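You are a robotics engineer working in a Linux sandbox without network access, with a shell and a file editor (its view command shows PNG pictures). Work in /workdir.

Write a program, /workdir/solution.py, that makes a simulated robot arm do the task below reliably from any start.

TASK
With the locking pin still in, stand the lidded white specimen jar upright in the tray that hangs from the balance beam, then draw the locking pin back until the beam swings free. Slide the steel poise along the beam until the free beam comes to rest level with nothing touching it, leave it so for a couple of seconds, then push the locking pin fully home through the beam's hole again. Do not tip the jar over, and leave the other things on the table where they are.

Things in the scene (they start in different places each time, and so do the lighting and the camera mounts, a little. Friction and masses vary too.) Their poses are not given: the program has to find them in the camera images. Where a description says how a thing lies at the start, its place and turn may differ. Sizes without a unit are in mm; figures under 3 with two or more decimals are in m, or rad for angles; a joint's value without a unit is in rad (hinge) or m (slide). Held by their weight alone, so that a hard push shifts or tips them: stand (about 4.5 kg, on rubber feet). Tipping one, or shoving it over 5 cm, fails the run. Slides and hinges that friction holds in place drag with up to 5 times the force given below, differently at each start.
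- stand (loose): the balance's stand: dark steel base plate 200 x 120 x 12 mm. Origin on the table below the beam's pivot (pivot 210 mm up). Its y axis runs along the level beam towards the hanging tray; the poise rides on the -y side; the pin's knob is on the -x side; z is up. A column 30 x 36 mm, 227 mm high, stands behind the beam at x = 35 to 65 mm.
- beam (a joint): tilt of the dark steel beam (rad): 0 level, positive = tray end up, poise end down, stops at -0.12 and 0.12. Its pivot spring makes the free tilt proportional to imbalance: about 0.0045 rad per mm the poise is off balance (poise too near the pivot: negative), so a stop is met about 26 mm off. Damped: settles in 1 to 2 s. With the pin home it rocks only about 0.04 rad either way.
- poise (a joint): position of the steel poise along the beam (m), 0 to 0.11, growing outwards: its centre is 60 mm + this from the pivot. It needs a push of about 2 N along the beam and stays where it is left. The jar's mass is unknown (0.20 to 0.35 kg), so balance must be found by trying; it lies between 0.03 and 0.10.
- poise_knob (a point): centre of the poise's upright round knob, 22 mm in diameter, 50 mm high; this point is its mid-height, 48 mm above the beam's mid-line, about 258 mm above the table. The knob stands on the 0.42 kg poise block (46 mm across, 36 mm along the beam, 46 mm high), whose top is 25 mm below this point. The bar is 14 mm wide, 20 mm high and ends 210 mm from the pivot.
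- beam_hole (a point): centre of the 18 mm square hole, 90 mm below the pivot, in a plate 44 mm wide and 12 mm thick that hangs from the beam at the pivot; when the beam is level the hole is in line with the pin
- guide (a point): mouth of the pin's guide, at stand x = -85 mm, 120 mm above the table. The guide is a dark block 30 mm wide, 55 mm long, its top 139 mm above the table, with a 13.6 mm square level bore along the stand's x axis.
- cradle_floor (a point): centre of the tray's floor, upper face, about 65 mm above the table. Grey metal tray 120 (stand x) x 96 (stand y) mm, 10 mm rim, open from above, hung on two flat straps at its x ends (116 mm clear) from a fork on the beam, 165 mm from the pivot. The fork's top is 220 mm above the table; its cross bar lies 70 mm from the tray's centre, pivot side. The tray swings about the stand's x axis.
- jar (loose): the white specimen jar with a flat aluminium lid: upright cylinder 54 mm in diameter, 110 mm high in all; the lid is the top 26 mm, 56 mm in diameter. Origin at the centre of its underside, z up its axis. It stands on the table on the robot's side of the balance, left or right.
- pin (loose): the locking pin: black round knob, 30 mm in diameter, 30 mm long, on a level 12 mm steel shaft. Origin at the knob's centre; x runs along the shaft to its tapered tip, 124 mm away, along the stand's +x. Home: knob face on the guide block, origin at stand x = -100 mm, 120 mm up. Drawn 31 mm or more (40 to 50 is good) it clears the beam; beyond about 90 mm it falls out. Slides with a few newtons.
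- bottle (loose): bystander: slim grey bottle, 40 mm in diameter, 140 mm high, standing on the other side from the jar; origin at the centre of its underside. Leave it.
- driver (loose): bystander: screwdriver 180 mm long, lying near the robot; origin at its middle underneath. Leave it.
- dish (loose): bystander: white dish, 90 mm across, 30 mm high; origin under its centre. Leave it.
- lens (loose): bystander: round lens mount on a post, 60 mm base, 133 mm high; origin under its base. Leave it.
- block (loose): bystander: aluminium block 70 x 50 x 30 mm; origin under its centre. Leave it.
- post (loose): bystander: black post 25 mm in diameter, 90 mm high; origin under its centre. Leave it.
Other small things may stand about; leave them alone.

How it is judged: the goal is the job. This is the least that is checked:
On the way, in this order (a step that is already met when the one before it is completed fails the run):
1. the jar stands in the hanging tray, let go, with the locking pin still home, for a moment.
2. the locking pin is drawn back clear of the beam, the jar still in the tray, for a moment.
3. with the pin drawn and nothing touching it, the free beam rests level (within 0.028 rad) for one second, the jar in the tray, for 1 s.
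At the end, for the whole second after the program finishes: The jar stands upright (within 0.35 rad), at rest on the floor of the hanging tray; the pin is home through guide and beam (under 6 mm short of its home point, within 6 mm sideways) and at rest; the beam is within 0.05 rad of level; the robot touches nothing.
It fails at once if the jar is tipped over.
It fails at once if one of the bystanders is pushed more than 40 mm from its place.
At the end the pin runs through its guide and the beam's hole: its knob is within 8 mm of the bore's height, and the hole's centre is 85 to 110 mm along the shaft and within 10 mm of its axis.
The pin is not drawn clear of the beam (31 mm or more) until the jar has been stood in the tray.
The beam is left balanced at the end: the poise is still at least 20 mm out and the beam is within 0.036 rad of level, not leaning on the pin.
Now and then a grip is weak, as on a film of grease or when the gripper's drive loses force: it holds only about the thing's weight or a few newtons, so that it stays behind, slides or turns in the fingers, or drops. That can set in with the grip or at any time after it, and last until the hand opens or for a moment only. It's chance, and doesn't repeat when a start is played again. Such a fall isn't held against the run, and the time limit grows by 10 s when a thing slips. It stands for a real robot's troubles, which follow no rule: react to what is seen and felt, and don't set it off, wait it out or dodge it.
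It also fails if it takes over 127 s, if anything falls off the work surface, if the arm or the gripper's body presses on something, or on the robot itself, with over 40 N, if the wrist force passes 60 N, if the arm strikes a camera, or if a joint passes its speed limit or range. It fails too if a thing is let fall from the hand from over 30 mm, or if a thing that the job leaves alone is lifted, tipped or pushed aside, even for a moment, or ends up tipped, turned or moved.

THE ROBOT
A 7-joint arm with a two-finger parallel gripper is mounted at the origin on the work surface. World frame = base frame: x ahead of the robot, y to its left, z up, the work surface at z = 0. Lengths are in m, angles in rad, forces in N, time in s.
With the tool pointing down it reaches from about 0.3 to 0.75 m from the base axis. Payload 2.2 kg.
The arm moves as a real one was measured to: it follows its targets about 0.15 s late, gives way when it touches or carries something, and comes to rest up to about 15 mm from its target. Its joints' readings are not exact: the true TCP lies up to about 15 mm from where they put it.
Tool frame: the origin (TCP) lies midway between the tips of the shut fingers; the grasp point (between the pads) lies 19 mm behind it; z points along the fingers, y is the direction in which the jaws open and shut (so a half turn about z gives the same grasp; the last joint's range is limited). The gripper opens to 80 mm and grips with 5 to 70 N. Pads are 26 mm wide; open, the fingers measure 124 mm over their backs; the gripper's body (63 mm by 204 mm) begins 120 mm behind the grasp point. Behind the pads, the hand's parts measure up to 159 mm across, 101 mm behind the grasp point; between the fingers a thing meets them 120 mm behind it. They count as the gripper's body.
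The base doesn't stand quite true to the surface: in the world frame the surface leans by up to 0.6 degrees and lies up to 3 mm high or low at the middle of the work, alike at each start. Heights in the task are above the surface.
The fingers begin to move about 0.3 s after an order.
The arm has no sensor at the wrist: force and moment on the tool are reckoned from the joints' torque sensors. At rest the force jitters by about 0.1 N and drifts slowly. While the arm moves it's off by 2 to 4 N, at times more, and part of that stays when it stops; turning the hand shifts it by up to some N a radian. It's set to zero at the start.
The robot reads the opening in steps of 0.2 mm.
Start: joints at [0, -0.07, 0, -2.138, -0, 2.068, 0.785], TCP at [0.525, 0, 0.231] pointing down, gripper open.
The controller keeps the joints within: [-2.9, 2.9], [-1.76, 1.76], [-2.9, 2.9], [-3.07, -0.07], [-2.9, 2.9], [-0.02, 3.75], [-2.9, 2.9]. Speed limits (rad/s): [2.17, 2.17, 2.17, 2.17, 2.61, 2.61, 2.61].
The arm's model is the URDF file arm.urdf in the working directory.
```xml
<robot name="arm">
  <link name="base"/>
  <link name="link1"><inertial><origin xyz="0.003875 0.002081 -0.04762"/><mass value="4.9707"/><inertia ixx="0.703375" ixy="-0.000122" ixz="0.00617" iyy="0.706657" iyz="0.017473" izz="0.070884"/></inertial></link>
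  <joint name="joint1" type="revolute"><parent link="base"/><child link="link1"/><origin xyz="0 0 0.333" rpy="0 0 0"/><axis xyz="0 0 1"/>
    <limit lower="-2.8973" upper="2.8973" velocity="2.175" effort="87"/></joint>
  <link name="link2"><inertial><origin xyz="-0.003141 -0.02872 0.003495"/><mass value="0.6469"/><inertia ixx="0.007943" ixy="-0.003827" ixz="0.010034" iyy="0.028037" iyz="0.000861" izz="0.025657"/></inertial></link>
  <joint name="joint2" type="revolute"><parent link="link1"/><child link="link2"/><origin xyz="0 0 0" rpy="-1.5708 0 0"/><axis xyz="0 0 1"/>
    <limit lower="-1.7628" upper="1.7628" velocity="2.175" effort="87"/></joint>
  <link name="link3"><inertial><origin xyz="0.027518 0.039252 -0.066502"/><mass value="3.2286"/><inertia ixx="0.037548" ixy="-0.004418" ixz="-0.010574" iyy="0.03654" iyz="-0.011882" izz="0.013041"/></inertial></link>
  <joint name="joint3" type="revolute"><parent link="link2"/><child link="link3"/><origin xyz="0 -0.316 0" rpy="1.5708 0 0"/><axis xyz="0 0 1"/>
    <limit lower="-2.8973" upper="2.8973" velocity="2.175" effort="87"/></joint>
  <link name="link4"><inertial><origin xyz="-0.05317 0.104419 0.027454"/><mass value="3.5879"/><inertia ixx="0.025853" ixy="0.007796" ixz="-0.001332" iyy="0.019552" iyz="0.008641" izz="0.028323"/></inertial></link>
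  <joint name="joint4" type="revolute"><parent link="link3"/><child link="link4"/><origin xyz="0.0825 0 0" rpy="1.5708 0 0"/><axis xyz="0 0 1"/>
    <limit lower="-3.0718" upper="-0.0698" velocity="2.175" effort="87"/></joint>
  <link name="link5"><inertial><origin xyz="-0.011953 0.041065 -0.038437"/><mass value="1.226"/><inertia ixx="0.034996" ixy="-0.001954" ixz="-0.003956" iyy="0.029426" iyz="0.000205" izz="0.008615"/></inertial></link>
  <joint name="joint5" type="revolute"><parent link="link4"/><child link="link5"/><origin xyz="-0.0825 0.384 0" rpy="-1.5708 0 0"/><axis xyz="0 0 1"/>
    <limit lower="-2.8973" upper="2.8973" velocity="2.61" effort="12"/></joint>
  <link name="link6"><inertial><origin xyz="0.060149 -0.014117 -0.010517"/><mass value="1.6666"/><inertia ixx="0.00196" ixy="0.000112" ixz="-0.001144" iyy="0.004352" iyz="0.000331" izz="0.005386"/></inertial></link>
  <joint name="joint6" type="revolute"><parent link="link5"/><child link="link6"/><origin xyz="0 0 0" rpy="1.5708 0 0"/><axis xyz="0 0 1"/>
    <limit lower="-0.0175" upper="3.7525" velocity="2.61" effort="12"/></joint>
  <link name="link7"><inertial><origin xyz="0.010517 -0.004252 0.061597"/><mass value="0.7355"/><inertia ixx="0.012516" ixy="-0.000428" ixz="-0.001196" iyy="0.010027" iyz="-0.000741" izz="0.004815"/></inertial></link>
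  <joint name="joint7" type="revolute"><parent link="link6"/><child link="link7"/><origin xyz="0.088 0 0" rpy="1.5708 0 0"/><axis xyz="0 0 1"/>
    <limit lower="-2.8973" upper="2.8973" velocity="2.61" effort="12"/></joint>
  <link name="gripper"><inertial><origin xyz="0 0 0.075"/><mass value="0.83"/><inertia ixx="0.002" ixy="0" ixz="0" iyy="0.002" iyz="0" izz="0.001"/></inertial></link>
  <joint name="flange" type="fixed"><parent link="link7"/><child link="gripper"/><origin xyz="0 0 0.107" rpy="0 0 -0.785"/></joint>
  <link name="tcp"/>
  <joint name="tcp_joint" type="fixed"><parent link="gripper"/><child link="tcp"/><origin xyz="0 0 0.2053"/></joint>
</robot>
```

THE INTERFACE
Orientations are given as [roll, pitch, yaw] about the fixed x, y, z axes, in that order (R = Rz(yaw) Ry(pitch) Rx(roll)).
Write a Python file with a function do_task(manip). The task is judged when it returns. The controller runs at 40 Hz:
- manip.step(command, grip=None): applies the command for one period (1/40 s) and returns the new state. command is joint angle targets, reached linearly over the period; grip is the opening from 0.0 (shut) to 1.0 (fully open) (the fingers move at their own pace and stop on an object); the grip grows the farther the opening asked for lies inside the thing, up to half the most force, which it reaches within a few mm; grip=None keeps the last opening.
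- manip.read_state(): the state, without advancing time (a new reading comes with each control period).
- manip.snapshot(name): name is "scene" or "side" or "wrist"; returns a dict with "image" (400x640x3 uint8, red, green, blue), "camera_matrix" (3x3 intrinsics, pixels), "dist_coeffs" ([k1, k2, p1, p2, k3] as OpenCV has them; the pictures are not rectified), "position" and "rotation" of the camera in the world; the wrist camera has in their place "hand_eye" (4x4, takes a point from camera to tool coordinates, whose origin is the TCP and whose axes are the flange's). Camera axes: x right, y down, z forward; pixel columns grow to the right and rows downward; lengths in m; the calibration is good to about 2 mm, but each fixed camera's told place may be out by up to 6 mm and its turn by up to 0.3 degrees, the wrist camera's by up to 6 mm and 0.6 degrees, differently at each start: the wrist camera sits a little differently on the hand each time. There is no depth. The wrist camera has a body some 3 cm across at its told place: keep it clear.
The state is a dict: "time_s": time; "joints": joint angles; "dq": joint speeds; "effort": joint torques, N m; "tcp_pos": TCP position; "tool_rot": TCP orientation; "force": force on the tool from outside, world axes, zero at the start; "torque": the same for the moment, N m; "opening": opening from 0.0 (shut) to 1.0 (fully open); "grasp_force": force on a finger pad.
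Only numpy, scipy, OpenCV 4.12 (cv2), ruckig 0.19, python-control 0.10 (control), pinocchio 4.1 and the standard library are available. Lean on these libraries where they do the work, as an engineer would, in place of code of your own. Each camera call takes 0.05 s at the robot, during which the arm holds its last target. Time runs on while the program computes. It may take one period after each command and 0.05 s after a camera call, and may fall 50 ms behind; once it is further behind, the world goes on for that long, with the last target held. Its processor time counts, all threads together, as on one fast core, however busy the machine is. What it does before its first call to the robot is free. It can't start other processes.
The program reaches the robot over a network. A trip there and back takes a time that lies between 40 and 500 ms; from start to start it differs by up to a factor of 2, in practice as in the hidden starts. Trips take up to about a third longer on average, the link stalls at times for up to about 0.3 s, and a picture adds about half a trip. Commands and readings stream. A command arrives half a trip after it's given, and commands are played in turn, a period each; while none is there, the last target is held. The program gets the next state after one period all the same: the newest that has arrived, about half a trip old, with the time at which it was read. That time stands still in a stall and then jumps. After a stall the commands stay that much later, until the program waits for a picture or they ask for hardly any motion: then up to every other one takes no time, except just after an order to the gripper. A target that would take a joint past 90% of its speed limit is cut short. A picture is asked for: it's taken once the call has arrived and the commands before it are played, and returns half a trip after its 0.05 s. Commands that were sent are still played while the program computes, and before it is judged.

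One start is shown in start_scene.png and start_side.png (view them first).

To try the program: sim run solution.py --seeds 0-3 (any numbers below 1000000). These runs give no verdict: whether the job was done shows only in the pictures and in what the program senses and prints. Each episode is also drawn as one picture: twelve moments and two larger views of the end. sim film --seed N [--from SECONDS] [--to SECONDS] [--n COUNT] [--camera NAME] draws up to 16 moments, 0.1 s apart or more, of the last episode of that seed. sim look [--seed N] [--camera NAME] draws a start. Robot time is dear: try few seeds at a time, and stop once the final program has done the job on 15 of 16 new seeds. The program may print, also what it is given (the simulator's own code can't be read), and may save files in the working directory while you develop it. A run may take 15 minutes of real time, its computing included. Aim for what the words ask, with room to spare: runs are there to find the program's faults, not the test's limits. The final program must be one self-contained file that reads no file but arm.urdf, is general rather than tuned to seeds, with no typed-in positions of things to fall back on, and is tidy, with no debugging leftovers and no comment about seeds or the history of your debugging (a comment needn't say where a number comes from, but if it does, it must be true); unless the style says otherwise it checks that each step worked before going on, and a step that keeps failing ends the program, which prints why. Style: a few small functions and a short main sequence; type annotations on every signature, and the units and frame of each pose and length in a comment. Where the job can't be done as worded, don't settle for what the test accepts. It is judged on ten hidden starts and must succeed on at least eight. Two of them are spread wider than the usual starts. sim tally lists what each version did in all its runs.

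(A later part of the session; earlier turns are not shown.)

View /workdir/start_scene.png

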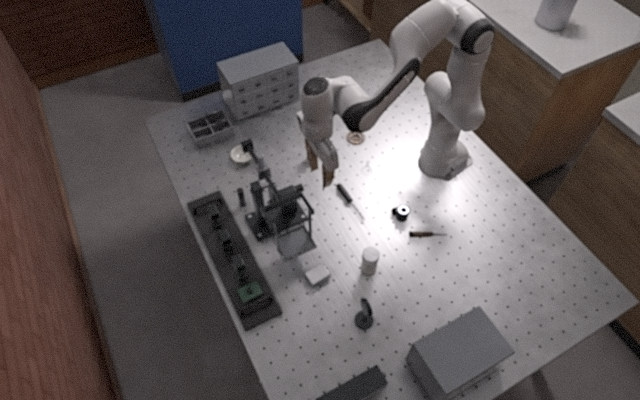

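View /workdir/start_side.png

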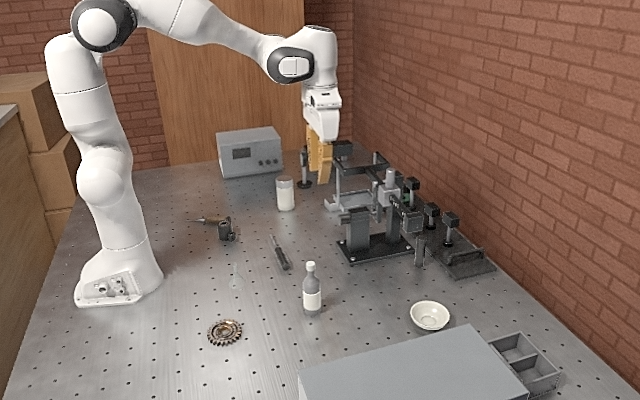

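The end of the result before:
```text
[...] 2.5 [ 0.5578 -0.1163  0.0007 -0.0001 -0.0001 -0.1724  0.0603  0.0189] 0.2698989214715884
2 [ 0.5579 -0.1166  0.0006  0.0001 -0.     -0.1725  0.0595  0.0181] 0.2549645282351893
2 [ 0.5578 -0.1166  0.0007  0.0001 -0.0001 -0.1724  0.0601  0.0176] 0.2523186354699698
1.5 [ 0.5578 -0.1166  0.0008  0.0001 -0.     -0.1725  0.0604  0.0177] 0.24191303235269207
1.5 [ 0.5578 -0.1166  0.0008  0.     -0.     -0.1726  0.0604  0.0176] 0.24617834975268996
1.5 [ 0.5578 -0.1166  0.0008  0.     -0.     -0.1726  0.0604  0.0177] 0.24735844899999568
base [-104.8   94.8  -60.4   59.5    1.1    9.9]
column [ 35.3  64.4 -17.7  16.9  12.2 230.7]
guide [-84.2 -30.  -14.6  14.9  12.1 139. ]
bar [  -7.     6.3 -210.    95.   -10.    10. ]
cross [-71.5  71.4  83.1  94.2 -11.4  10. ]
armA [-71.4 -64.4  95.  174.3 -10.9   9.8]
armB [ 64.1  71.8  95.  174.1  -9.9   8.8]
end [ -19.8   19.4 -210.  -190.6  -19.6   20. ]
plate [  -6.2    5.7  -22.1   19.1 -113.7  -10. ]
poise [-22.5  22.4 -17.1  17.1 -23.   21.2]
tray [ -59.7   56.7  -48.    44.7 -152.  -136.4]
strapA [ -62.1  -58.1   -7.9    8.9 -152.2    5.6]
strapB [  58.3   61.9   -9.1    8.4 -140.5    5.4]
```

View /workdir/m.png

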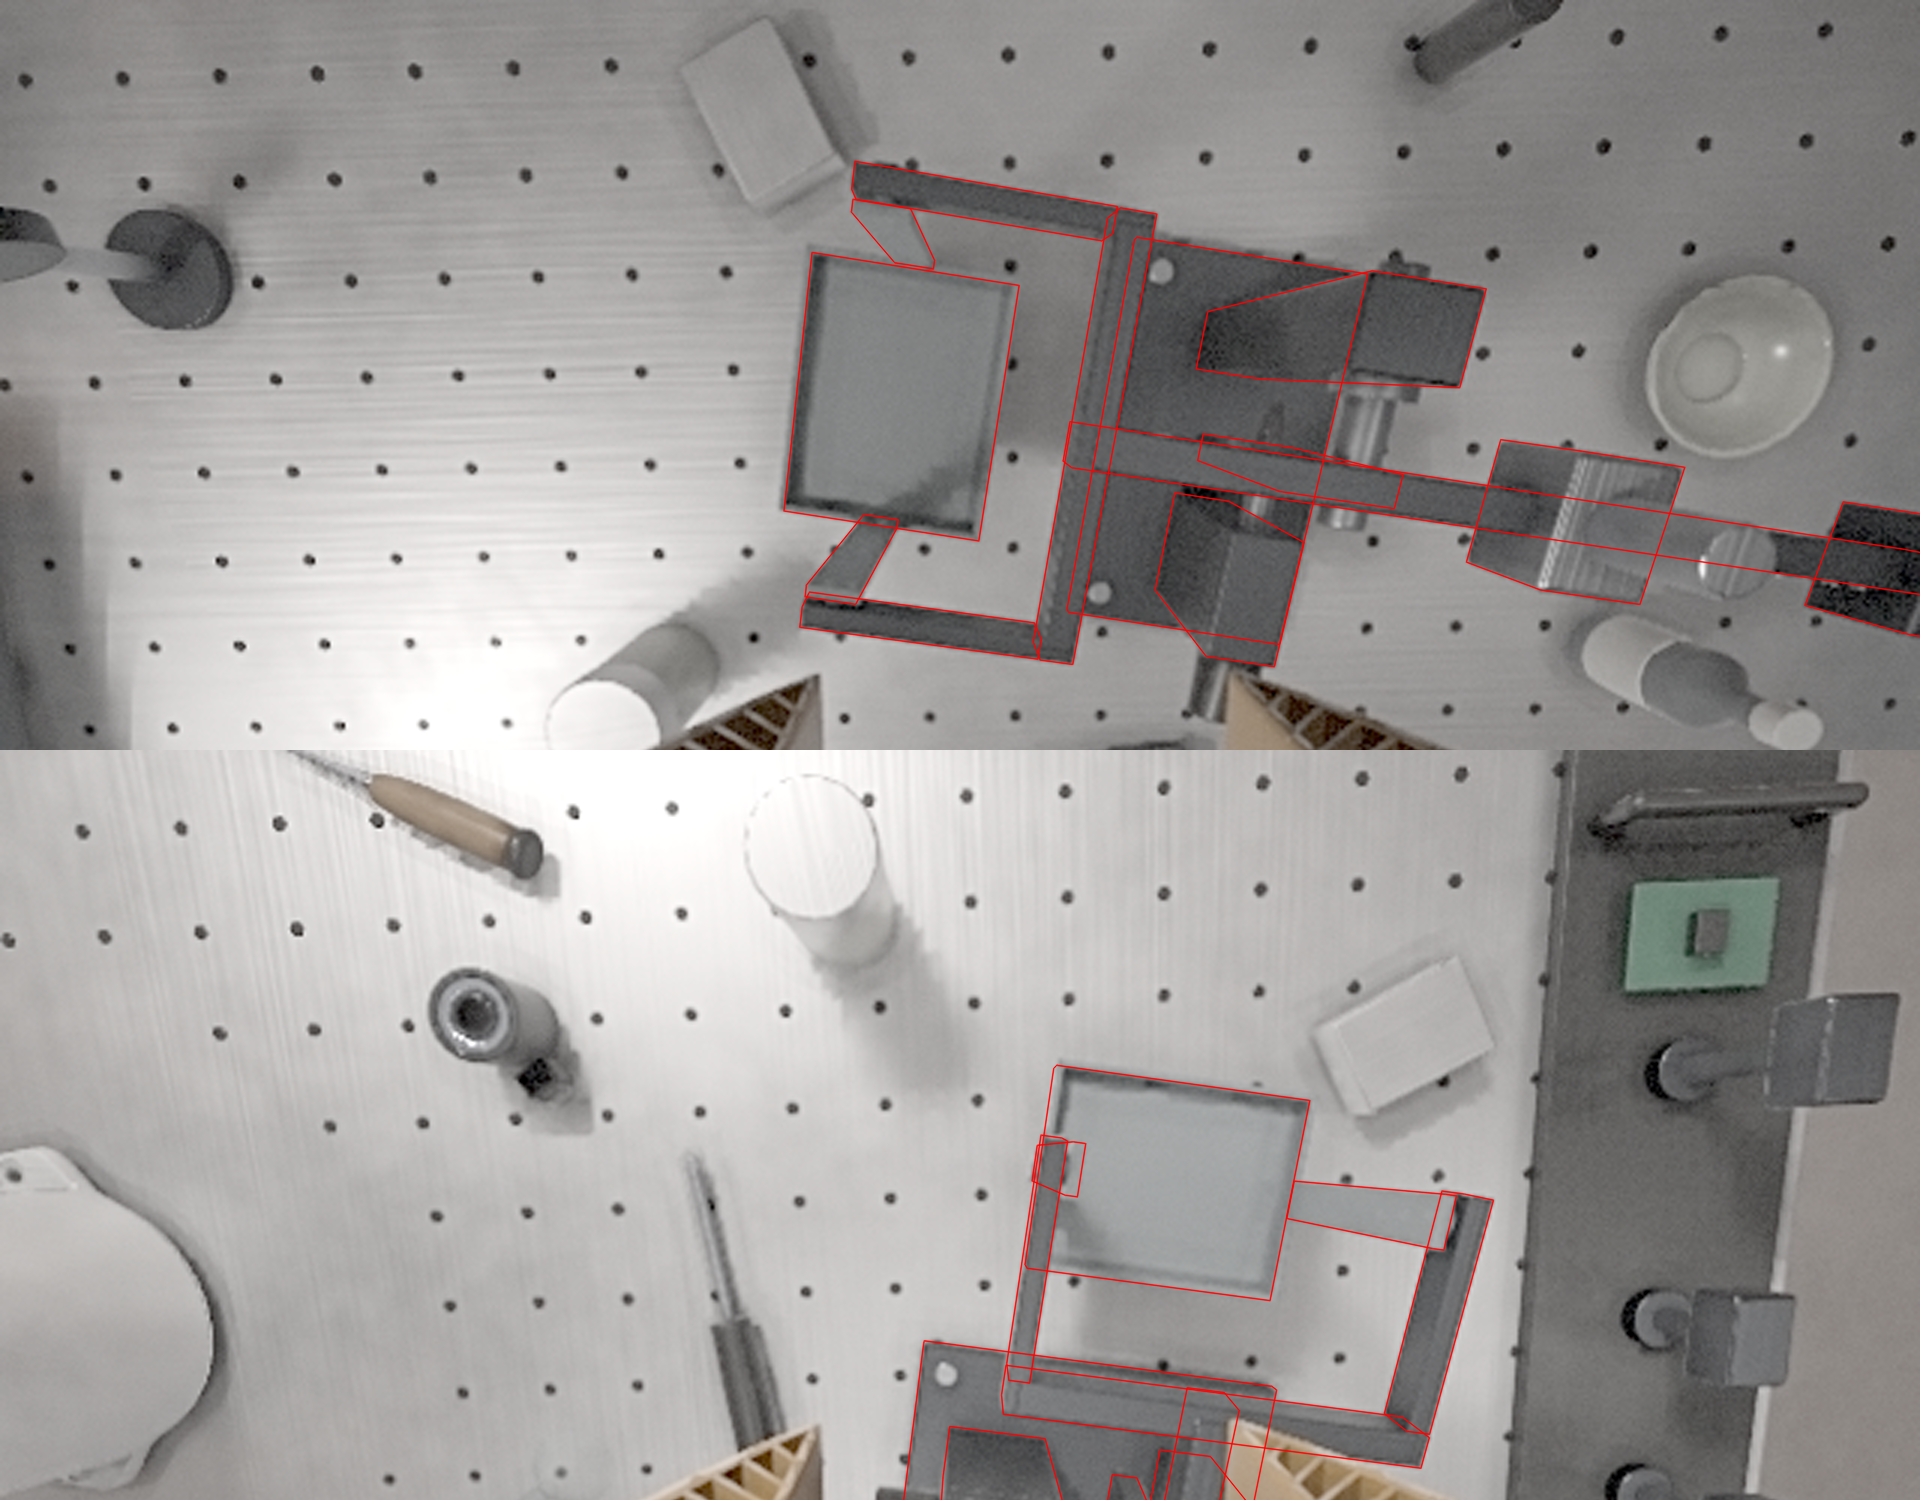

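```bash
cd /workdir; cat > solution.py <<'E'
"""Weigh the specimen jar on the beam balance.

The balance, the jar and the fingers are modelled as convex solids. Their outlines are fitted to
the wrist camera's pictures by an iterated Kalman filter, which also calibrates the joint readings
and the camera's mount. The arm is driven with its friction and lag fed forward.

Lengths are in m and angles in rad unless a comment says mm. A "hand pose" is the TCP's x, y, z,
roll, pitch, yaw in the stand's frame; zero angles mean fingers down, jaws opening along the beam
and the camera on the +x side.
"""
from __future__ import annotations

import itertools
from dataclasses import dataclass
from typing import Any, Callable, Optional, Sequence

import cv2
import numpy as np
import pinocchio as pino
import ruckig
from scipy.spatial import ConvexHull

Array = np.ndarray
Reading = dict[str, Any]
Numbers = Sequence[float] | Array
MM = 1e-3


class Failure(Exception):
    """A step did not work; the message says why."""


# ------------------------------------------------------------------------------------ kinematics

ROBOT = pino.buildModelFromUrdf("arm.urdf")
ROBOT_DATA = ROBOT.createData()
TCP, FLANGE = ROBOT.getFrameId("tcp"), ROBOT.getFrameId("gripper")
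PERIOD = 1 / 40  # s
FULL_OPENING = 0.080  # m between the pads
DOWN = np.diag([1.0, -1.0, -1.0, 1.0])  # turns a z-up frame into the tool's, fingers down


def transform(xyz: Numbers, rpy: Numbers = (0.0, 0.0, 0.0)) -> Array:
    """4x4 transform from a shift (m) and roll, pitch, yaw (rad)."""
    matrix = np.eye(4)
    matrix[:3, :3] = pino.rpy.rpyToMatrix(*map(float, rpy))
    matrix[:3, 3] = xyz
    return matrix


def forward(joints: Array) -> Array:
    """The tool's 4x4 pose in the world (m)."""
    pino.framesForwardKinematics(ROBOT, ROBOT_DATA, joints)
    return ROBOT_DATA.oMf[TCP].homogeneous


def jacobian(joints: Array, frame: int) -> Array:
    """6x7 Jacobian of a frame of the arm, in world axes."""
    return pino.computeFrameJacobian(ROBOT, ROBOT_DATA, joints, frame, pino.LOCAL_WORLD_ALIGNED)


def inverse(target: Array, guess: Array) -> Array:
    """Joints near `guess` that put the tool at `target` (4x4, world, m); joint 3 is kept."""
    joints, free = guess.copy(), [0, 1, 3, 4, 5, 6]
    for _ in range(20):
        now = forward(joints)
        error = np.r_[target[:3, 3] - now[:3, 3], pino.log3(target[:3, :3] @ now[:3, :3].T)]
        if np.abs(error).max() < 1e-5 and np.all(
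                (joints > ROBOT.lowerPositionLimit + 0.05) & (joints < ROBOT.upperPositionLimit - 0.05)):
            return joints
        joints[free] += np.linalg.solve(jacobian(joints, TCP)[:, free], error)
    raise Failure(f"the point {target[:3, 3].round(3)} is out of the arm's reach")


def blended_path(poses: list[Array], speed: float) -> Array:
    """One hand pose per period along straight, jerk-limited legs (m/s) with rounded corners."""
    legs, start, length = [], 0, 0
    for here, there in zip(poses, poses[1:]):
        wish, leg = ruckig.InputParameter(6), ruckig.Trajectory(6)
        wish.synchronization = ruckig.Synchronization.Phase
        wish.target_position = list(there - here)
        wish.max_velocity = [speed] * 3 + [0.8] * 3
        wish.max_acceleration = [0.9] * 3 + [2.5] * 3
        wish.max_jerk = [4.0] * 3 + [12.0] * 3
        ruckig.Ruckig(6).calculate(wish, leg)
        count = int(leg.duration / PERIOD) + 1
        shifts = [leg.at_time(leg.duration * k / count)[0] for k in range(count + 1)]
        legs.append((start, np.diff(shifts, axis=0)))
        length = max(length, start + count)
        start += max(count - 12, count // 2)
    steps = np.zeros((length, 6))
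    for start, leg_steps in legs:
        steps[start:start + len(leg_steps)] += leg_steps
    return poses[0] + np.cumsum(steps, axis=0)


# ------------------------------------------------------------------------- shapes of the things

@dataclass
class Solid:
    """A convex solid fixed to a part, with points along its edges (m, the part's frame)."""
    part: str
    dark: bool
    corners: Array
    planes: Array  # outward normal and offset of each face
    points: Array
    tangents: Array
    faces: Array  # the planes of the two faces that meet at each point
    rim: Array  # whether a point also shows when it is not on the outline


def solid(part: str, corners_mm: Numbers, dark: bool = False, rim_mm: float = np.inf) -> Solid:
    """The hull of corners (mm, the part's frame); edges at height `rim_mm` always show."""
    corners = np.array(corners_mm) * MM
    hull = ConvexHull(corners)
    points, tangents, faces = [], [], []
    for face, (triangle, neighbours) in enumerate(zip(hull.simplices, hull.neighbors)):
        for k, other in enumerate(neighbours):
            if other > face and not np.allclose(hull.equations[face], hull.equations[other]):
                a, b = corners[np.delete(triangle, k)]
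                length = np.linalg.norm(b - a)
                count = max(round(length / (4 * MM)), 1)
                points += [a + (b - a) * (i + 0.5) / count for i in range(count)]
                tangents += [(b - a) / length] * count
                faces += [hull.equations[[face, other]]] * count
    points = np.array(points)
    return Solid(part, dark, corners, np.unique(hull.equations.round(7), axis=0), points,
                 np.array(tangents), np.array(faces), points[:, 2] > (rim_mm - 0.1) * MM)


def box(x: Numbers, y: Numbers, z: Numbers) -> Array:
    """Corners of a box from its extent along each axis (mm)."""
    return np.array(list(itertools.product(x, y, z)))


def cylinder(radius: float, ends: Numbers, axis: int = 2) -> Array:
    """Corners of a cylinder about a coordinate axis (mm)."""
    turns = np.linspace(0, 2 * np.pi, 32, endpoint=False)
    corners = [(radius * np.cos(turn), radius * np.sin(turn), end) for turn in turns for end in ends]
    return np.roll(corners, axis + 1, axis=1)


# mm, each in its part's frame: the beam's origin is the pivot, the tray's is its hinge and a
# finger's is the middle of its tip. Sizes that the task does not give were measured in pictures.
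FINGER = [(x, y, z) for x in (-13, 13) for y, z in ((0.7, -0.5), (2, -0.5), (17, -60), (22, -120), (0.7, -120))]
SOLIDS = [
    solid("stand", box((-105, 95), (-60, 60), (1, 11)), dark=True),
    solid("stand", box((35, 65), (-18, 18), (12, 231.5)), dark=True),
    solid("stand", box((-85, -30), (-15, 15), (12, 139)), dark=True),
    solid("stand", cylinder(8, (-16, 35), axis=0) + (0, 0, 210)),
    solid("beam", box((-7, 7), (-190, 83), (-10, 10)), dark=True),
    solid("beam", box((-72, 72), (83, 95), (-10, 10)), dark=True),
    solid("beam", box((-72, -64), (95, 175), (-10, 10)), dark=True),
    solid("beam", box((64, 72), (95, 175), (-10, 10)), dark=True),
    solid("beam", box((-20, 20), (-210, -190), (-20, 20)), dark=True),
    solid("beam", box((-6, 6), (-22, 22), (-113, -10)), dark=True),
    solid("poise", box((-22.7, 22.7), (-17.7, 17.7), (-22.7, 22.7)), rim_mm=22.7),
    solid("poise", cylinder(11, (23, 73)), rim_mm=73),
    solid("tray", box((-60, 60), (-48, 48), (-149, -145))),
    solid("tray", box((-62, -58), (-9, 9), (-145, 6))),
    solid("tray", box((58, 62), (-9, 9), (-145, 6))),
    solid("pin", cylinder(15, (-15, 15), axis=0)),
    solid("pin", cylinder(6, (15, 110), axis=0)),
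    solid("jar", cylinder(27, (0, 84))),
    solid("jar", cylinder(28, (84, 110)), rim_mm=110),
    solid("finger+", FINGER),
    solid("finger-", np.array(FINGER) * (1, -1, 1)),
]
FINGERS = ("finger+", "finger-")
BALANCE = ("stand", "beam", "poise", "tray", "pin")

PIVOT = (0.0, 0.0, 0.210)  # m, stand frame
PIN_HOME = np.array([-0.100, 0.0, 0.120])  # m, stand frame: the knob's centre
POISE_ZERO = 0.060  # m from the pivot to the poise at the start of its travel
TRAY_ARM = 0.165  # m from the pivot to the tray's hinge
TRAY_DROP = 0.145  # m from the tray's hinge down to its floor
TILT_STOP = 0.12  # rad
TILT_PER_METRE = 4.5  # rad of free tilt per m that the poise is off balance


# ---------------------------------------------------------------------------------------- vision

# Layout of the estimate. Poses are x, y, z (m), roll, pitch, yaw (rad).
OFFSETS = slice(0, 7)  # true joint angles less their readings
MOUNT = slice(7, 13)  # the camera's pose in its told frame
WOBBLE = slice(13, 19)  # what is left of the camera's pose error in one picture
STAND = slice(19, 25)  # the stand's pose in the world
JAR = slice(25, 31)  # the jar's pose on what carries it
TILT, SWING, POISE, DRAWN, DROOP = range(31, 36)  # beam, tray (rad); poise, pin out, pin down (m)
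ESTIMATE_SIZE = 36


@dataclass
class Edges:
    """Edge points to look for in a picture (m, each in its part's frame)."""
    parts: Array
    points: Array
    tangents: Array
    outward: Array
    dark: Array


class View:
    """A wrist picture, as relative gradients, with the arm's readings at the time."""

    def __init__(self, shot: Reading, reading: Reading) -> None:
        self.matrix, self.radial = np.array(shot["camera_matrix"]), shot["dist_coeffs"][0]
        self.hand_eye = np.array(shot["hand_eye"])  # camera to tool, m
        self.joints, self.opening = np.array(reading["joints"]), reading["opening"] * FULL_OPENING
        colour = cv2.GaussianBlur(shot["image"].astype(np.float32), (0, 0), 0.8)
        self.grey = colour.mean(axis=2)
        self.gradient = gradients(self.grey) / (cv2.blur(self.grey, (7, 7)) + 40)[..., None]
        orange = (colour[..., 0] - colour[..., 2]) / (self.grey + 10)
        self.finger_gradient = gradients(-np.clip(orange - np.median(orange[:200]), 0.03, 0.25))

    def project(self, points: Array) -> Array:
        """Pixels of points in the camera's frame (m)."""
        rays = points[..., :2] / np.maximum(points[..., 2:], 0.01)
        rays = rays * (1 + self.radial * np.minimum((rays ** 2).sum(axis=-1, keepdims=True), 2))
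        return rays * self.matrix[[0, 1], [0, 1]] + self.matrix[:2, 2]


def gradients(image: Array) -> Array:
    """Change per pixel along the columns and the rows."""
    return np.dstack([cv2.Sobel(image, cv2.CV_32F, 1 - k, k, scale=1 / 8) for k in (0, 1)])


def sample(image: Array, pixels: Array) -> Array:
    """An image's values at a table of pixels; zero outside it."""
    return cv2.remap(image, pixels.astype(np.float32), None, cv2.INTER_CUBIC)


def apply(matrix: Array, points: Array) -> Array:
    """Points (m) moved by a 4x4 transform."""
    return points @ matrix[:3, :3].T + matrix[:3, 3]


def beam_frame(tilt: float) -> Array:
    """The beam's 4x4 pose in the stand's frame (m)."""
    return transform(PIVOT, (tilt, 0, 0))


def visible_edges(frames: dict[str, Array], parts: Sequence[str]) -> Edges:
    """The parts' outline points that nothing hides; `frames` are poses in the camera's frame."""
    eyes = {part: np.linalg.inv(frame)[:, 3] for part, frame in frames.items()}
    rows, owners, in_camera = [], [], []
    for index, body in enumerate(SOLIDS):
        if body.part in parts:
            facing = body.faces @ eyes[body.part] > 0
            shown = (facing[:, 0] != facing[:, 1]) | (facing.all(axis=1) & body.rim)
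            count = shown.sum()
            rows.append((np.full(count, body.part), body.points[shown], body.tangents[shown],
                         body.faces[shown, :, :3].sum(axis=1), np.full(count, body.dark)))
            owners.append(np.full(count, index))
            in_camera.append(apply(frames[body.part], body.points[shown]))
    owners, in_camera = np.concatenate(owners), np.concatenate(in_camera)
    seen = in_camera[:, 2] > 0.02
    for index, body in enumerate(SOLIDS):
        if body.part in frames:
            planes = body.planes @ np.linalg.inv(frames[body.part])
            rate = in_camera @ planes[:, :3].T + 1e-12
            crossing = (0.6 * MM - planes[:, 3]) / rate
            enter = np.where(rate < 0, crossing, 0).max(axis=1)
            leave = np.where(rate > 0, crossing, 1).min(axis=1)
            seen &= (enter >= np.minimum(leave, 1)) | (owners == index)
    return Edges(*(np.concatenate(column)[seen] for column in zip(*rows)))


def placed(edges: Edges, frames: dict[str, Array], offset: Array | float = 0.0) -> Array:
    """Edge points, moved by `offset` in their parts' frames, in the camera's frame (m)."""
    points = edges.points + offset
    for part, frame in frames.items():
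        own = edges.parts == part
        points[own] = apply(frame, points[own])
    return points


def outline(view: View, edges: Edges, frames: dict[str, Array]) -> tuple[Array, Array]:
    """The pixels of the edge points and their outward unit normals in the picture."""
    pixels = view.project(placed(edges, frames))
    normals = (view.project(placed(edges, frames, edges.tangents * MM)) - pixels)[:, ::-1] * (1, -1)
    outward = view.project(placed(edges, frames, edges.outward * MM)) - pixels
    normals *= np.where((normals * outward).sum(axis=1, keepdims=True) < 0, -1, 1)
    return pixels, normals / (np.linalg.norm(normals, axis=1, keepdims=True) + 1e-12)


def contrast(view: View, edges: Edges, pixels: Array, normals: Array) -> tuple[Array, Array]:
    """Gradient across and along each edge at a row of pixels per edge point."""
    gradient = sample(view.gradient, pixels)
    finger = np.isin(edges.parts, FINGERS)
    if finger.any():
        gradient[finger] = sample(view.finger_gradient, pixels[finger])
    across = gradient[..., 0] * normals[:, :1] + gradient[..., 1] * normals[:, 1:]
    along = gradient[..., 0] * normals[:, 1:] - gradient[..., 1] * normals[:, :1]
    signed = (edges.dark | finger)[:, None]
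    return np.where(signed, np.maximum(across, -0.3 * across * ~finger[:, None]), np.abs(across)), np.abs(along)


def support(view: View, edges: Edges, frames: dict[str, Array], shifts: Array = np.zeros((1, 3))) -> Array:
    """How many edge points the picture bears out, for each shift (m, stand frame) of them."""
    if not len(edges.points):
        return np.zeros(len(shifts))
    pixels = view.project(placed(edges, frames)[:, None] + shifts @ frames["stand"][:3, :3].T)
    across, along = contrast(view, edges, pixels, outline(view, edges, frames)[1])
    return (across / (across + 0.02) - along / (along + 0.02)).sum(axis=0)


def match(view: View, edges: Edges, pixels: Array, normals: Array, radius: float) -> tuple[Array, Array]:
    """Distance along each normal to the likeliest edge within `radius` pixels, and its weight."""
    steps = np.arange(-radius - 0.5, radius + 0.75, 0.5)
    across, along = contrast(view, edges, pixels[:, None] + steps[:, None] * normals[:, None], normals)
    left, middle, right = across[:, :-2], across[:, 1:-1], across[:, 2:]
    peaks = (middle > left) & (middle >= right) & (middle > 0.008) & (middle > 1.5 * along[:, 1:-1])
    strength = peaks * middle / (middle + 0.03)
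    best = np.arange(len(pixels)), (strength * np.exp(-0.5 * (steps[1:-1] / radius) ** 2)).argmax(axis=1)
    bend = np.maximum(2 * middle[best] - left[best] - right[best], 1e-9)
    fraction = np.clip(0.5 * (right[best] - left[best]) / bend, -0.5, 0.5)
    return steps[1:-1][best[1]] + 0.5 * fraction, strength[best]


class Scene:
    """The estimate of where everything is and of the robot's own errors, with its covariance."""

    def __init__(self) -> None:
        self.x = np.zeros(ESTIMATE_SIZE)
        self.covariance = np.zeros((ESTIMATE_SIZE, ESTIMATE_SIZE))
        self.jar_on: Optional[str] = None  # "stand" (the table), "hand" or "tray" once it is found
        self.assume(OFFSETS, 0.0, 0.012)
        self.assume(MOUNT, 0.0, [3 * MM] * 3 + [0.006] * 3)

    def assume(self, index: slice | int, value: Numbers | float, spread: Numbers | float) -> None:
        """Replace part of the estimate by a value with a standard deviation."""
        rows = np.arange(ESTIMATE_SIZE)[index]
        self.x[index] = value
        self.covariance[index, :] = self.covariance[:, index] = 0
        self.covariance[rows, rows] = np.square(spread)

    def allow_for_nudge(self) -> None:
        """Let the stand have shifted a little on the table."""
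        self.covariance[STAND, STAND] += np.diag(np.square([MM, MM, 0, 0, 0, 0.005]))

    def poses(self, x: Array, view: View) -> dict[str, Array]:
        """4x4 poses of the hand, the camera and the parts in the stand's frame (m)."""
        def pose(index: slice) -> Array:
            return transform(x[index][:3], x[index][3:])

        tool = np.linalg.inv(pose(STAND)) @ forward(view.joints + x[OFFSETS])
        beam = beam_frame(x[TILT])
        poses = {
            "stand": np.eye(4), "beam": beam, "hand": tool @ DOWN,
            "camera": tool @ view.hand_eye @ pose(MOUNT),
            "poise": beam @ transform((0, -POISE_ZERO - x[POISE], 0)),
            "tray": beam @ transform((0, TRAY_ARM, 0), (x[SWING] - x[TILT], 0, 0)),
            "pin": transform(PIN_HOME - (x[DRAWN], 0, x[DROOP])),
            "finger+": tool @ transform((0, view.opening / 2, 0)),
            "finger-": tool @ transform((0, -view.opening / 2, 0)),
        }
        if self.jar_on:
            poses["jar"] = poses[self.jar_on] @ pose(JAR)
        return poses

    def frames(self, x: Array, view: View) -> dict[str, Array]:
        """4x4 poses of the parts in the camera's frame (m)."""
        poses = self.poses(x, view)
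        camera = np.linalg.inv(poses["camera"])
        wobbled = transform(x[WOBBLE][:3], x[WOBBLE][3:]) @ camera
        return {part: (camera if part in (*FINGERS, "hand") else wobbled) @ pose for part, pose in poses.items()}

    def scan(self, view: View, parts: Sequence[str], index: int, values: Array, spread: float) -> None:
        """Set one number of the estimate to whichever of `values` fits the picture best."""
        scores = []
        for k, value in enumerate(values):
            self.x[index] = value
            frames = self.frames(self.x, view)
            if k % 10 == 0:
                edges = visible_edges(frames, parts)
            scores.append(support(view, edges, frames)[0])
        self.assume(index, values[np.argmax(scores)], spread)

    def fit(self, view: View, parts: Sequence[str], radii: Numbers = (5, 3, 2, 1.5)) -> dict[str, float]:
        """Update the estimate from a picture; returns the share of each part's outline found."""
        self.assume(WOBBLE, 0.0, [0.4 * MM] * 3 + [0.001] * 3)
        prior = self.x.copy()
        for k, radius in enumerate(radii):
            frames = self.frames(self.x, view)
            if k % 2 == 0:
                edges = visible_edges(frames, parts)
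                if not len(edges.points):
                    return dict.fromkeys(parts, 0.0)
                pixels = view.project(placed(edges, frames))
                slopes = np.dstack([view.project(placed(edges, self.frames(self.x + step, view))) - pixels
                                    for step in np.eye(ESTIMATE_SIZE) * 1e-6]) / 1e-6
            pixels, normals = outline(view, edges, frames)
            distances, strengths = match(view, edges, pixels, normals, radius)
            rows = np.einsum("ni,nij->nj", normals, slopes)
            wanted, misses = distances + rows @ (self.x - prior), distances
            for scale in (radius, radius / 2, radius / 3, radius / 3):
                weights = strengths / (1 + (misses / scale) ** 2) ** 2
                information = rows.T @ (rows * weights[:, None])
                covariance = np.linalg.solve(np.eye(ESTIMATE_SIZE) + self.covariance @ information, self.covariance)
                change = covariance @ rows.T @ (weights * wanted)
                misses = wanted - rows @ change
            self.x = prior + change
        self.covariance = (covariance + covariance.T) / 2
        inside = np.all((pixels > 2) & (pixels < np.array(view.grey.shape[::-1]) - 2), axis=1)
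        found = (strengths > 0) & (np.abs(misses) < 1)
        return {part: found[edges.parts == part].sum() / max(inside[edges.parts == part].sum(), 10) for part in parts}


def find_fingers(scene: Scene, view: View) -> None:
    """Calibrate the camera's mount against the fingers in the picture."""
    if min(scene.fit(view, FINGERS, (16, 12, 8, 5, 3, 2)).values()) < 0.3:
        raise Failure("cannot make out the fingers in the wrist camera")


def beam_candidates(scene: Scene, view: View) -> list[Array]:
    """Likely x, y (m, world) and yaw of the stand, best first, by the dark top of beam and fork."""
    cell, half = 2 * MM, 115  # side of a cell of the plan view (m); half a template (cells)
    xs, ys = np.arange(0.15, 1.05, cell), np.arange(-0.55, 0.55, cell)  # m, world
    plane = np.dstack([*np.meshgrid(xs, ys), np.full((len(ys), len(xs)), PIVOT[2])])
    pixels = view.project(apply(scene.frames(scene.x, view)["stand"], plane)).astype(np.float32)
    plan = cv2.remap(np.log(view.grey + 15), pixels, None, cv2.INTER_LINEAR, borderMode=cv2.BORDER_REPLICATE)
    ridges = np.clip(cv2.morphologyEx(plan, cv2.MORPH_BLACKHAT, np.ones((19, 19))), 0, 0.5)
    candidates = []
    for yaw in np.arange(-0.9, 0.9, 0.04):
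        shape = np.zeros((2 * half + 1, 2 * half + 1), np.float32)
        for body in SOLIDS:
            if body.part == "beam":
                corners = apply(transform((0, 0, 0), (0, 0, yaw)), body.corners)[:, :2] / cell + half
                cv2.fillConvexPoly(shape, cv2.convexHull(corners.round().astype(np.int32)), 1.0)
        template = cv2.GaussianBlur(shape, (0, 0), 1.5) - cv2.GaussianBlur(shape, (0, 0), 7)
        _, score, _, (column, row) = cv2.minMaxLoc(cv2.matchTemplate(ridges, template, cv2.TM_CCORR))
        candidates.append((score, xs[column + half], ys[row + half], yaw))
    return [np.array(candidate[1:]) for candidate in sorted(candidates, reverse=True)]


def find_balance(scene: Scene, view: View) -> None:
    """Find the stand and its beam in a picture from above."""
    start, fits = (scene.x.copy(), scene.covariance.copy()), []
    for x, y, yaw in beam_candidates(scene, view)[:6]:
        scene.x, scene.covariance = start[0].copy(), start[1].copy()
        scene.assume(STAND, (x, y, 0, 0, 0, yaw), (0.03, 0.03, 3 * MM, 0.007, 0.007, 0.05))
        scene.assume(TILT, 0.04, 0.03)
        shares = scene.fit(view, ("stand", "beam"), (10, 10, 8, 6, 4, 3, 2, 1.5))
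        fits.append((min(shares.values()), scene.x, scene.covariance))
        if fits[-1][0] > 0.6:
            break
    share, scene.x, scene.covariance = max(fits, key=lambda fit: fit[0])
    if share < 0.35:
        raise Failure("cannot find the balance")


def read_balance(scene: Scene, view: View) -> dict[str, float]:
    """Measure beam, poise, pin and jar afresh; returns the share of each part's outline found."""
    scene.scan(view, ("beam",), TILT, np.linspace(-TILT_STOP, TILT_STOP, 25), 0.02)
    scene.scan(view, ("poise",), POISE, np.arange(0, 0.111, 1.5 * MM), 3 * MM)
    scene.scan(view, ("pin",), DRAWN, np.arange(0, 0.090, 1.5 * MM), 3 * MM)
    scene.assume(DROOP, 0.03 * scene.x[DRAWN], MM)
    scene.assume(SWING, 0.0, 0.02)
    return scene.fit(view, BALANCE + (("jar",) if scene.jar_on == "tray" else ()))


def find_jar(scene: Scene, views: list[View]) -> bool:
    """Search the table on the robot's side of the balance for the upright jar."""
    tile = 0.06  # m
    steps = np.arange(-tile / 2, tile / 2, 3 * MM)
    shifts = box(steps, steps, [0.0])  # m, stand frame
    scene.jar_on, best_score, best_place = "stand", -np.inf, None
    for centre in box(np.arange(-0.36, 0.01, tile), np.arange(-0.48, 0.49, tile), [0.0]):  # m, stand frame
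        scene.x[JAR] = (*centre, 0, 0, 0)
        scores = np.zeros(len(shifts))
        for view in views:
            frames = scene.frames(scene.x, view)
            edges = visible_edges({part: frames[part] for part in ("jar", *FINGERS)}, ("jar",))
            scores += support(view, edges, frames, shifts)
        if scores.max() > best_score:
            best_score, best_place = scores.max(), centre + shifts[scores.argmax()]
    scene.assume(JAR, (*best_place, 0, 0, 0), (4 * MM, 4 * MM, 0, 0, 0, 0))
    return max(scene.fit(view, ("jar",), (3, 2))["jar"] for view in views) > 0.5
E
cat > dev/off.py <<'E'
import sys,pickle,glob,time;sys.path.insert(0,'.')
from solution import *
np.set_printoptions(precision=4,suppress=True,linewidth=170)
def draw(scene,view,img,k=2):
    im=(255*(img[:,:,::-1]/255.)**.7).astype(np.uint8);im=cv2.resize(im,None,fx=k,fy=k,interpolation=cv2.INTER_CUBIC)
    F=scene.frames(scene.x,view);e=visible_edges(F,list(F));p,n=outline(view,e,F);d,s=match(view,e,p,n,1.5)
    for u,ok in zip((p+.5)*k-.5,(s>0)&(abs(d)<1)):
        if np.abs(u).max()<5000: cv2.circle(im,tuple((u*16).astype(int).tolist()),14,(0,255,0) if ok else (0,0,255),-1,cv2.LINE_AA,4)
    return im
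def rd(d): return {k:round(float(v),2) for k,v in d.items()}
if __name__=='__main__':
  ims=[]
  for f in sorted(glob.glob('data/p2_*')):
    sh=[s for s in pickle.load(open(f,'rb'))[1] if s['name']=='wrist'];V=[View(s,s['state']) for s in sh]
    sc=Scene();t=time.process_time();print(f,rd(sc.fit(V[0],FINGERS,(16,12,8,5,3,2))),sc.x[MOUNT])
    find_balance(sc,V[0]);print('t',time.process_time()-t,sc.x[STAND])
    for i,v in enumerate(V):
        t=time.process_time();r=read_balance(sc,v);print(i,rd(r),sc.x[31:],'t %.2f'%(time.process_time()-t))
        if i==2:
            t=time.process_time();print('jar',find_jar(sc,V[:3]),sc.x[JAR],time.process_time()-t)
        if i in(2,3):ims.append(draw(sc,v,sh[i]['image'],1.5))
    print(sc.x[:13],sc.x[STAND])
  cv2.imwrite('m.png',np.vstack([np.hstack(ims[i:i+2]) for i in range(0,len(ims),2)]))
E
export OMP_NUM_THREADS=1 OPENBLAS_NUM_THREADS=1; python dev/off.py
```

View /workdir/m.png

```text
data/p2_33017.pkl {'finger+': 0.43, 'finger-': 0.47} [ 0.0028 -0.0005 -0.0005 -0.0008 -0.004  -0.0032]
t 1.9742430830000002 [ 0.6547  0.151  -0.0014 -0.0045 -0.0065  0.1021]
0 {'stand': 0.73, 'beam': 0.88, 'poise': 0.57, 'tray': 0.68, 'pin': 0.64} [ 0.0545  0.0161  0.0088  0.0018 -0.0001] t 0.47
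1 {'stand': 0.75, 'beam': 0.69, 'poise': 0.0, 'tray': 0.48, 'pin': 0.5} [0.0827 0.0143 0.     0.0005 0.0001] t 0.44
2 {'stand': 0.72, 'beam': 0.85, 'poise': 0.0, 'tray': 0.93, 'pin': 0.47} [ 0.0536 -0.0011  0.0225 -0.0026 -0.0003] t 0.42
jar True [-0.1883  0.0123  0.      0.      0.      0.    ] 4.020544988
3 {'stand': 0.74, 'beam': 0.8, 'poise': 0.71, 'tray': 0.5, 'pin': 0.59} [0.0545 0.0228 0.0087 0.0021 0.    ] t 0.60
4 {'stand': 0.69, 'beam': 0.64, 'poise': 0.71, 'tray': 0.82, 'pin': 0.7} [ 0.0649 -0.0087  0.009   0.0002  0.    ] t 0.39
5 {'stand': 0.65, 'beam': 0.68, 'poise': 0.69, 'tray': 0.84, 'pin': 0.68} [ 0.0684 -0.0155  0.008   0.0001  0.    ] t 0.41
6 {'stand': 0.64, 'beam': 0.65, 'poise': 0.74, 'tray': 0.68, 'pin': 0.68} [ 0.0694 -0.0185  0.0078  0.     -0.0001] t 0.40
7 {'stand': 0.66, 'beam': 0.67, 'poise': 0.65, 'tray': 0.73, 'pin': 0.68} [ 0.0696 -0.0173  0.008   0.      0.    ] t 0.37
8 {'stand': 0.67, 'beam': 0.81, 'poise': 0.61, 'tray': 0.69, 'pin': 0.59} [ 0.0567  0.0131  0.0082 -0.0002  0.    ] t 0.41
[-0.0016  0.0039  0.0011 -0.0032  0.0249 -0.0107  0.0058  0.003  -0.0004 -0.0008 -0.0007 -0.005  -0.002 ] [ 0.655   0.1592  0.0002  0.0006 -0.0093  0.1058]
data/p2_3762.pkl {'finger+': 0.5, 'finger-': 0.48} [ 0.0031 -0.0016 -0.0019  0.0002  0.0048  0.0001]
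t 0.779747295 [ 0.6308 -0.0659 -0.0017 -0.0055 -0.0085 -0.1213]
0 {'stand': 0.63, 'beam': 0.76, 'poise': 0.66, 'tray': 0.67, 'pin': 0.27} [0.0614 0.0022 0.017  0.036  0.0011] t 0.47
1 {'stand': 0.74, 'beam': 0.75, 'poise': 0.25, 'tray': 0.55, 'pin': 0.39} [ 0.0784 -0.0013  0.0201  0.0048 -0.0001] t 0.45
2 {'stand': 0.45, 'beam': 0.88, 'poise': 0.63, 'tray': 0.66, 'pin': 0.31} [0.0609 0.0215 0.0173 0.0309 0.0009] t 0.45
jar True [-0.1436  0.4423  0.      0.      0.      0.    ] 4.110434216000002
3 {'stand': 0.74, 'beam': 0.77, 'poise': 0.72, 'tray': 0.69, 'pin': 0.48} [ 0.0626  0.0024  0.0176  0.0011 -0.    ] t 0.36
4 {'stand': 0.59, 'beam': 0.83, 'poise': 0.72, 'tray': 0.84, 'pin': 0.56} [ 0.0571  0.006   0.0188 -0.0003  0.0001] t 0.44
5 {'stand': 0.54, 'beam': 0.85, 'poise': 0.72, 'tray': 0.81, 'pin': 0.6} [ 0.0581  0.0105  0.0187 -0.0006  0.    ] t 0.43
6 {'stand': 0.57, 'beam': 0.85, 'poise': 0.75, 'tray': 0.84, 'pin': 0.63} [ 0.0599  0.0116  0.0185 -0.0006  0.0001] t 0.39
7 {'stand': 0.64, 'beam': 0.84, 'poise': 0.72, 'tray': 0.82, 'pin': 0.63} [ 0.0597  0.0109  0.0187 -0.0007  0.0001] t 0.43
8 {'stand': 0.68, 'beam': 0.73, 'poise': 0.81, 'tray': 0.57, 'pin': 0.49} [ 0.0665  0.0077  0.0169 -0.0003 -0.0001] t 0.42
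[-0.0005  0.003   0.003  -0.0015  0.0232 -0.0118  0.0142  0.0032 -0.0018 -0.003  -0.0023  0.0054  0.0033] [ 0.6304 -0.0611 -0.0001 -0.0048 -0.011  -0.1255]
data/p2_77742.pkl {'finger+': 0.54, 'finger-': 0.54} [-0.0016  0.      0.0014 -0.0026 -0.004  -0.    ]
t 0.8508651280000024 [ 0.6311 -0.0064 -0.0018 -0.0057 -0.0079  0.1007]
0 {'stand': 0.63, 'beam': 0.79, 'poise': 0.59, 'tray': 0.8, 'pin': 0.41} [0.0555 0.0051 0.0084 0.0033 0.0002] t 0.48
1 {'stand': 0.65, 'beam': 0.75, 'poise': 0.0, 'tray': 0.5, 'pin': 0.36} [ 0.0841 -0.003   0.0225  0.0297  0.0006] t 0.34
2 {'stand': 0.6, 'beam': 0.81, 'poise': 1.1, 'tray': 0.82, 'pin': 0.73} [0.0544 0.0278 0.0081 0.0044 0.0002] t 0.45
jar True [-0.2044 -0.39    0.      0.      0.      0.    ] 4.18681239
3 {'stand': 0.71, 'beam': 0.78, 'poise': 0.66, 'tray': 0.78, 'pin': 0.54} [0.0575 0.0069 0.0078 0.0011 0.    ] t 0.48
4 {'stand': 0.55, 'beam': 0.89, 'poise': 0.57, 'tray': 0.82, 'pin': 0.68} [ 0.0581  0.0228  0.008  -0.0004  0.    ] t 0.46
5 {'stand': 0.44, 'beam': 0.91, 'poise': 0.59, 'tray': 0.75, 'pin': 0.72} [ 0.0569  0.028   0.0083 -0.0004  0.0001] t 0.47
6 {'stand': 0.45, 'beam': 0.91, 'poise': 0.62, 'tray': 0.71, 'pin': 0.72} [ 0.0588  0.0294  0.0081 -0.0004  0.0002] t 0.47
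7 {'stand': 0.51, 'beam': 0.91, 'poise': 0.73, 'tray': 0.74, 'pin': 0.7} [ 0.0595  0.0296  0.0083 -0.0005  0.0001] t 0.47
8 {'stand': 0.44, 'beam': 0.74, 'poise': 0.71, 'tray': 0.76, 'pin': 0.39} [ 0.0561  0.0021  0.0068 -0.0007 -0.0002] t 0.43
[-0.0014  0.0091  0.0033  0.0012  0.0224 -0.0125  0.012  -0.0015 -0.0004  0.0013 -0.0059 -0.004   0.0016] [ 0.632   0.0002 -0.0012 -0.0031 -0.0088  0.0996]
```

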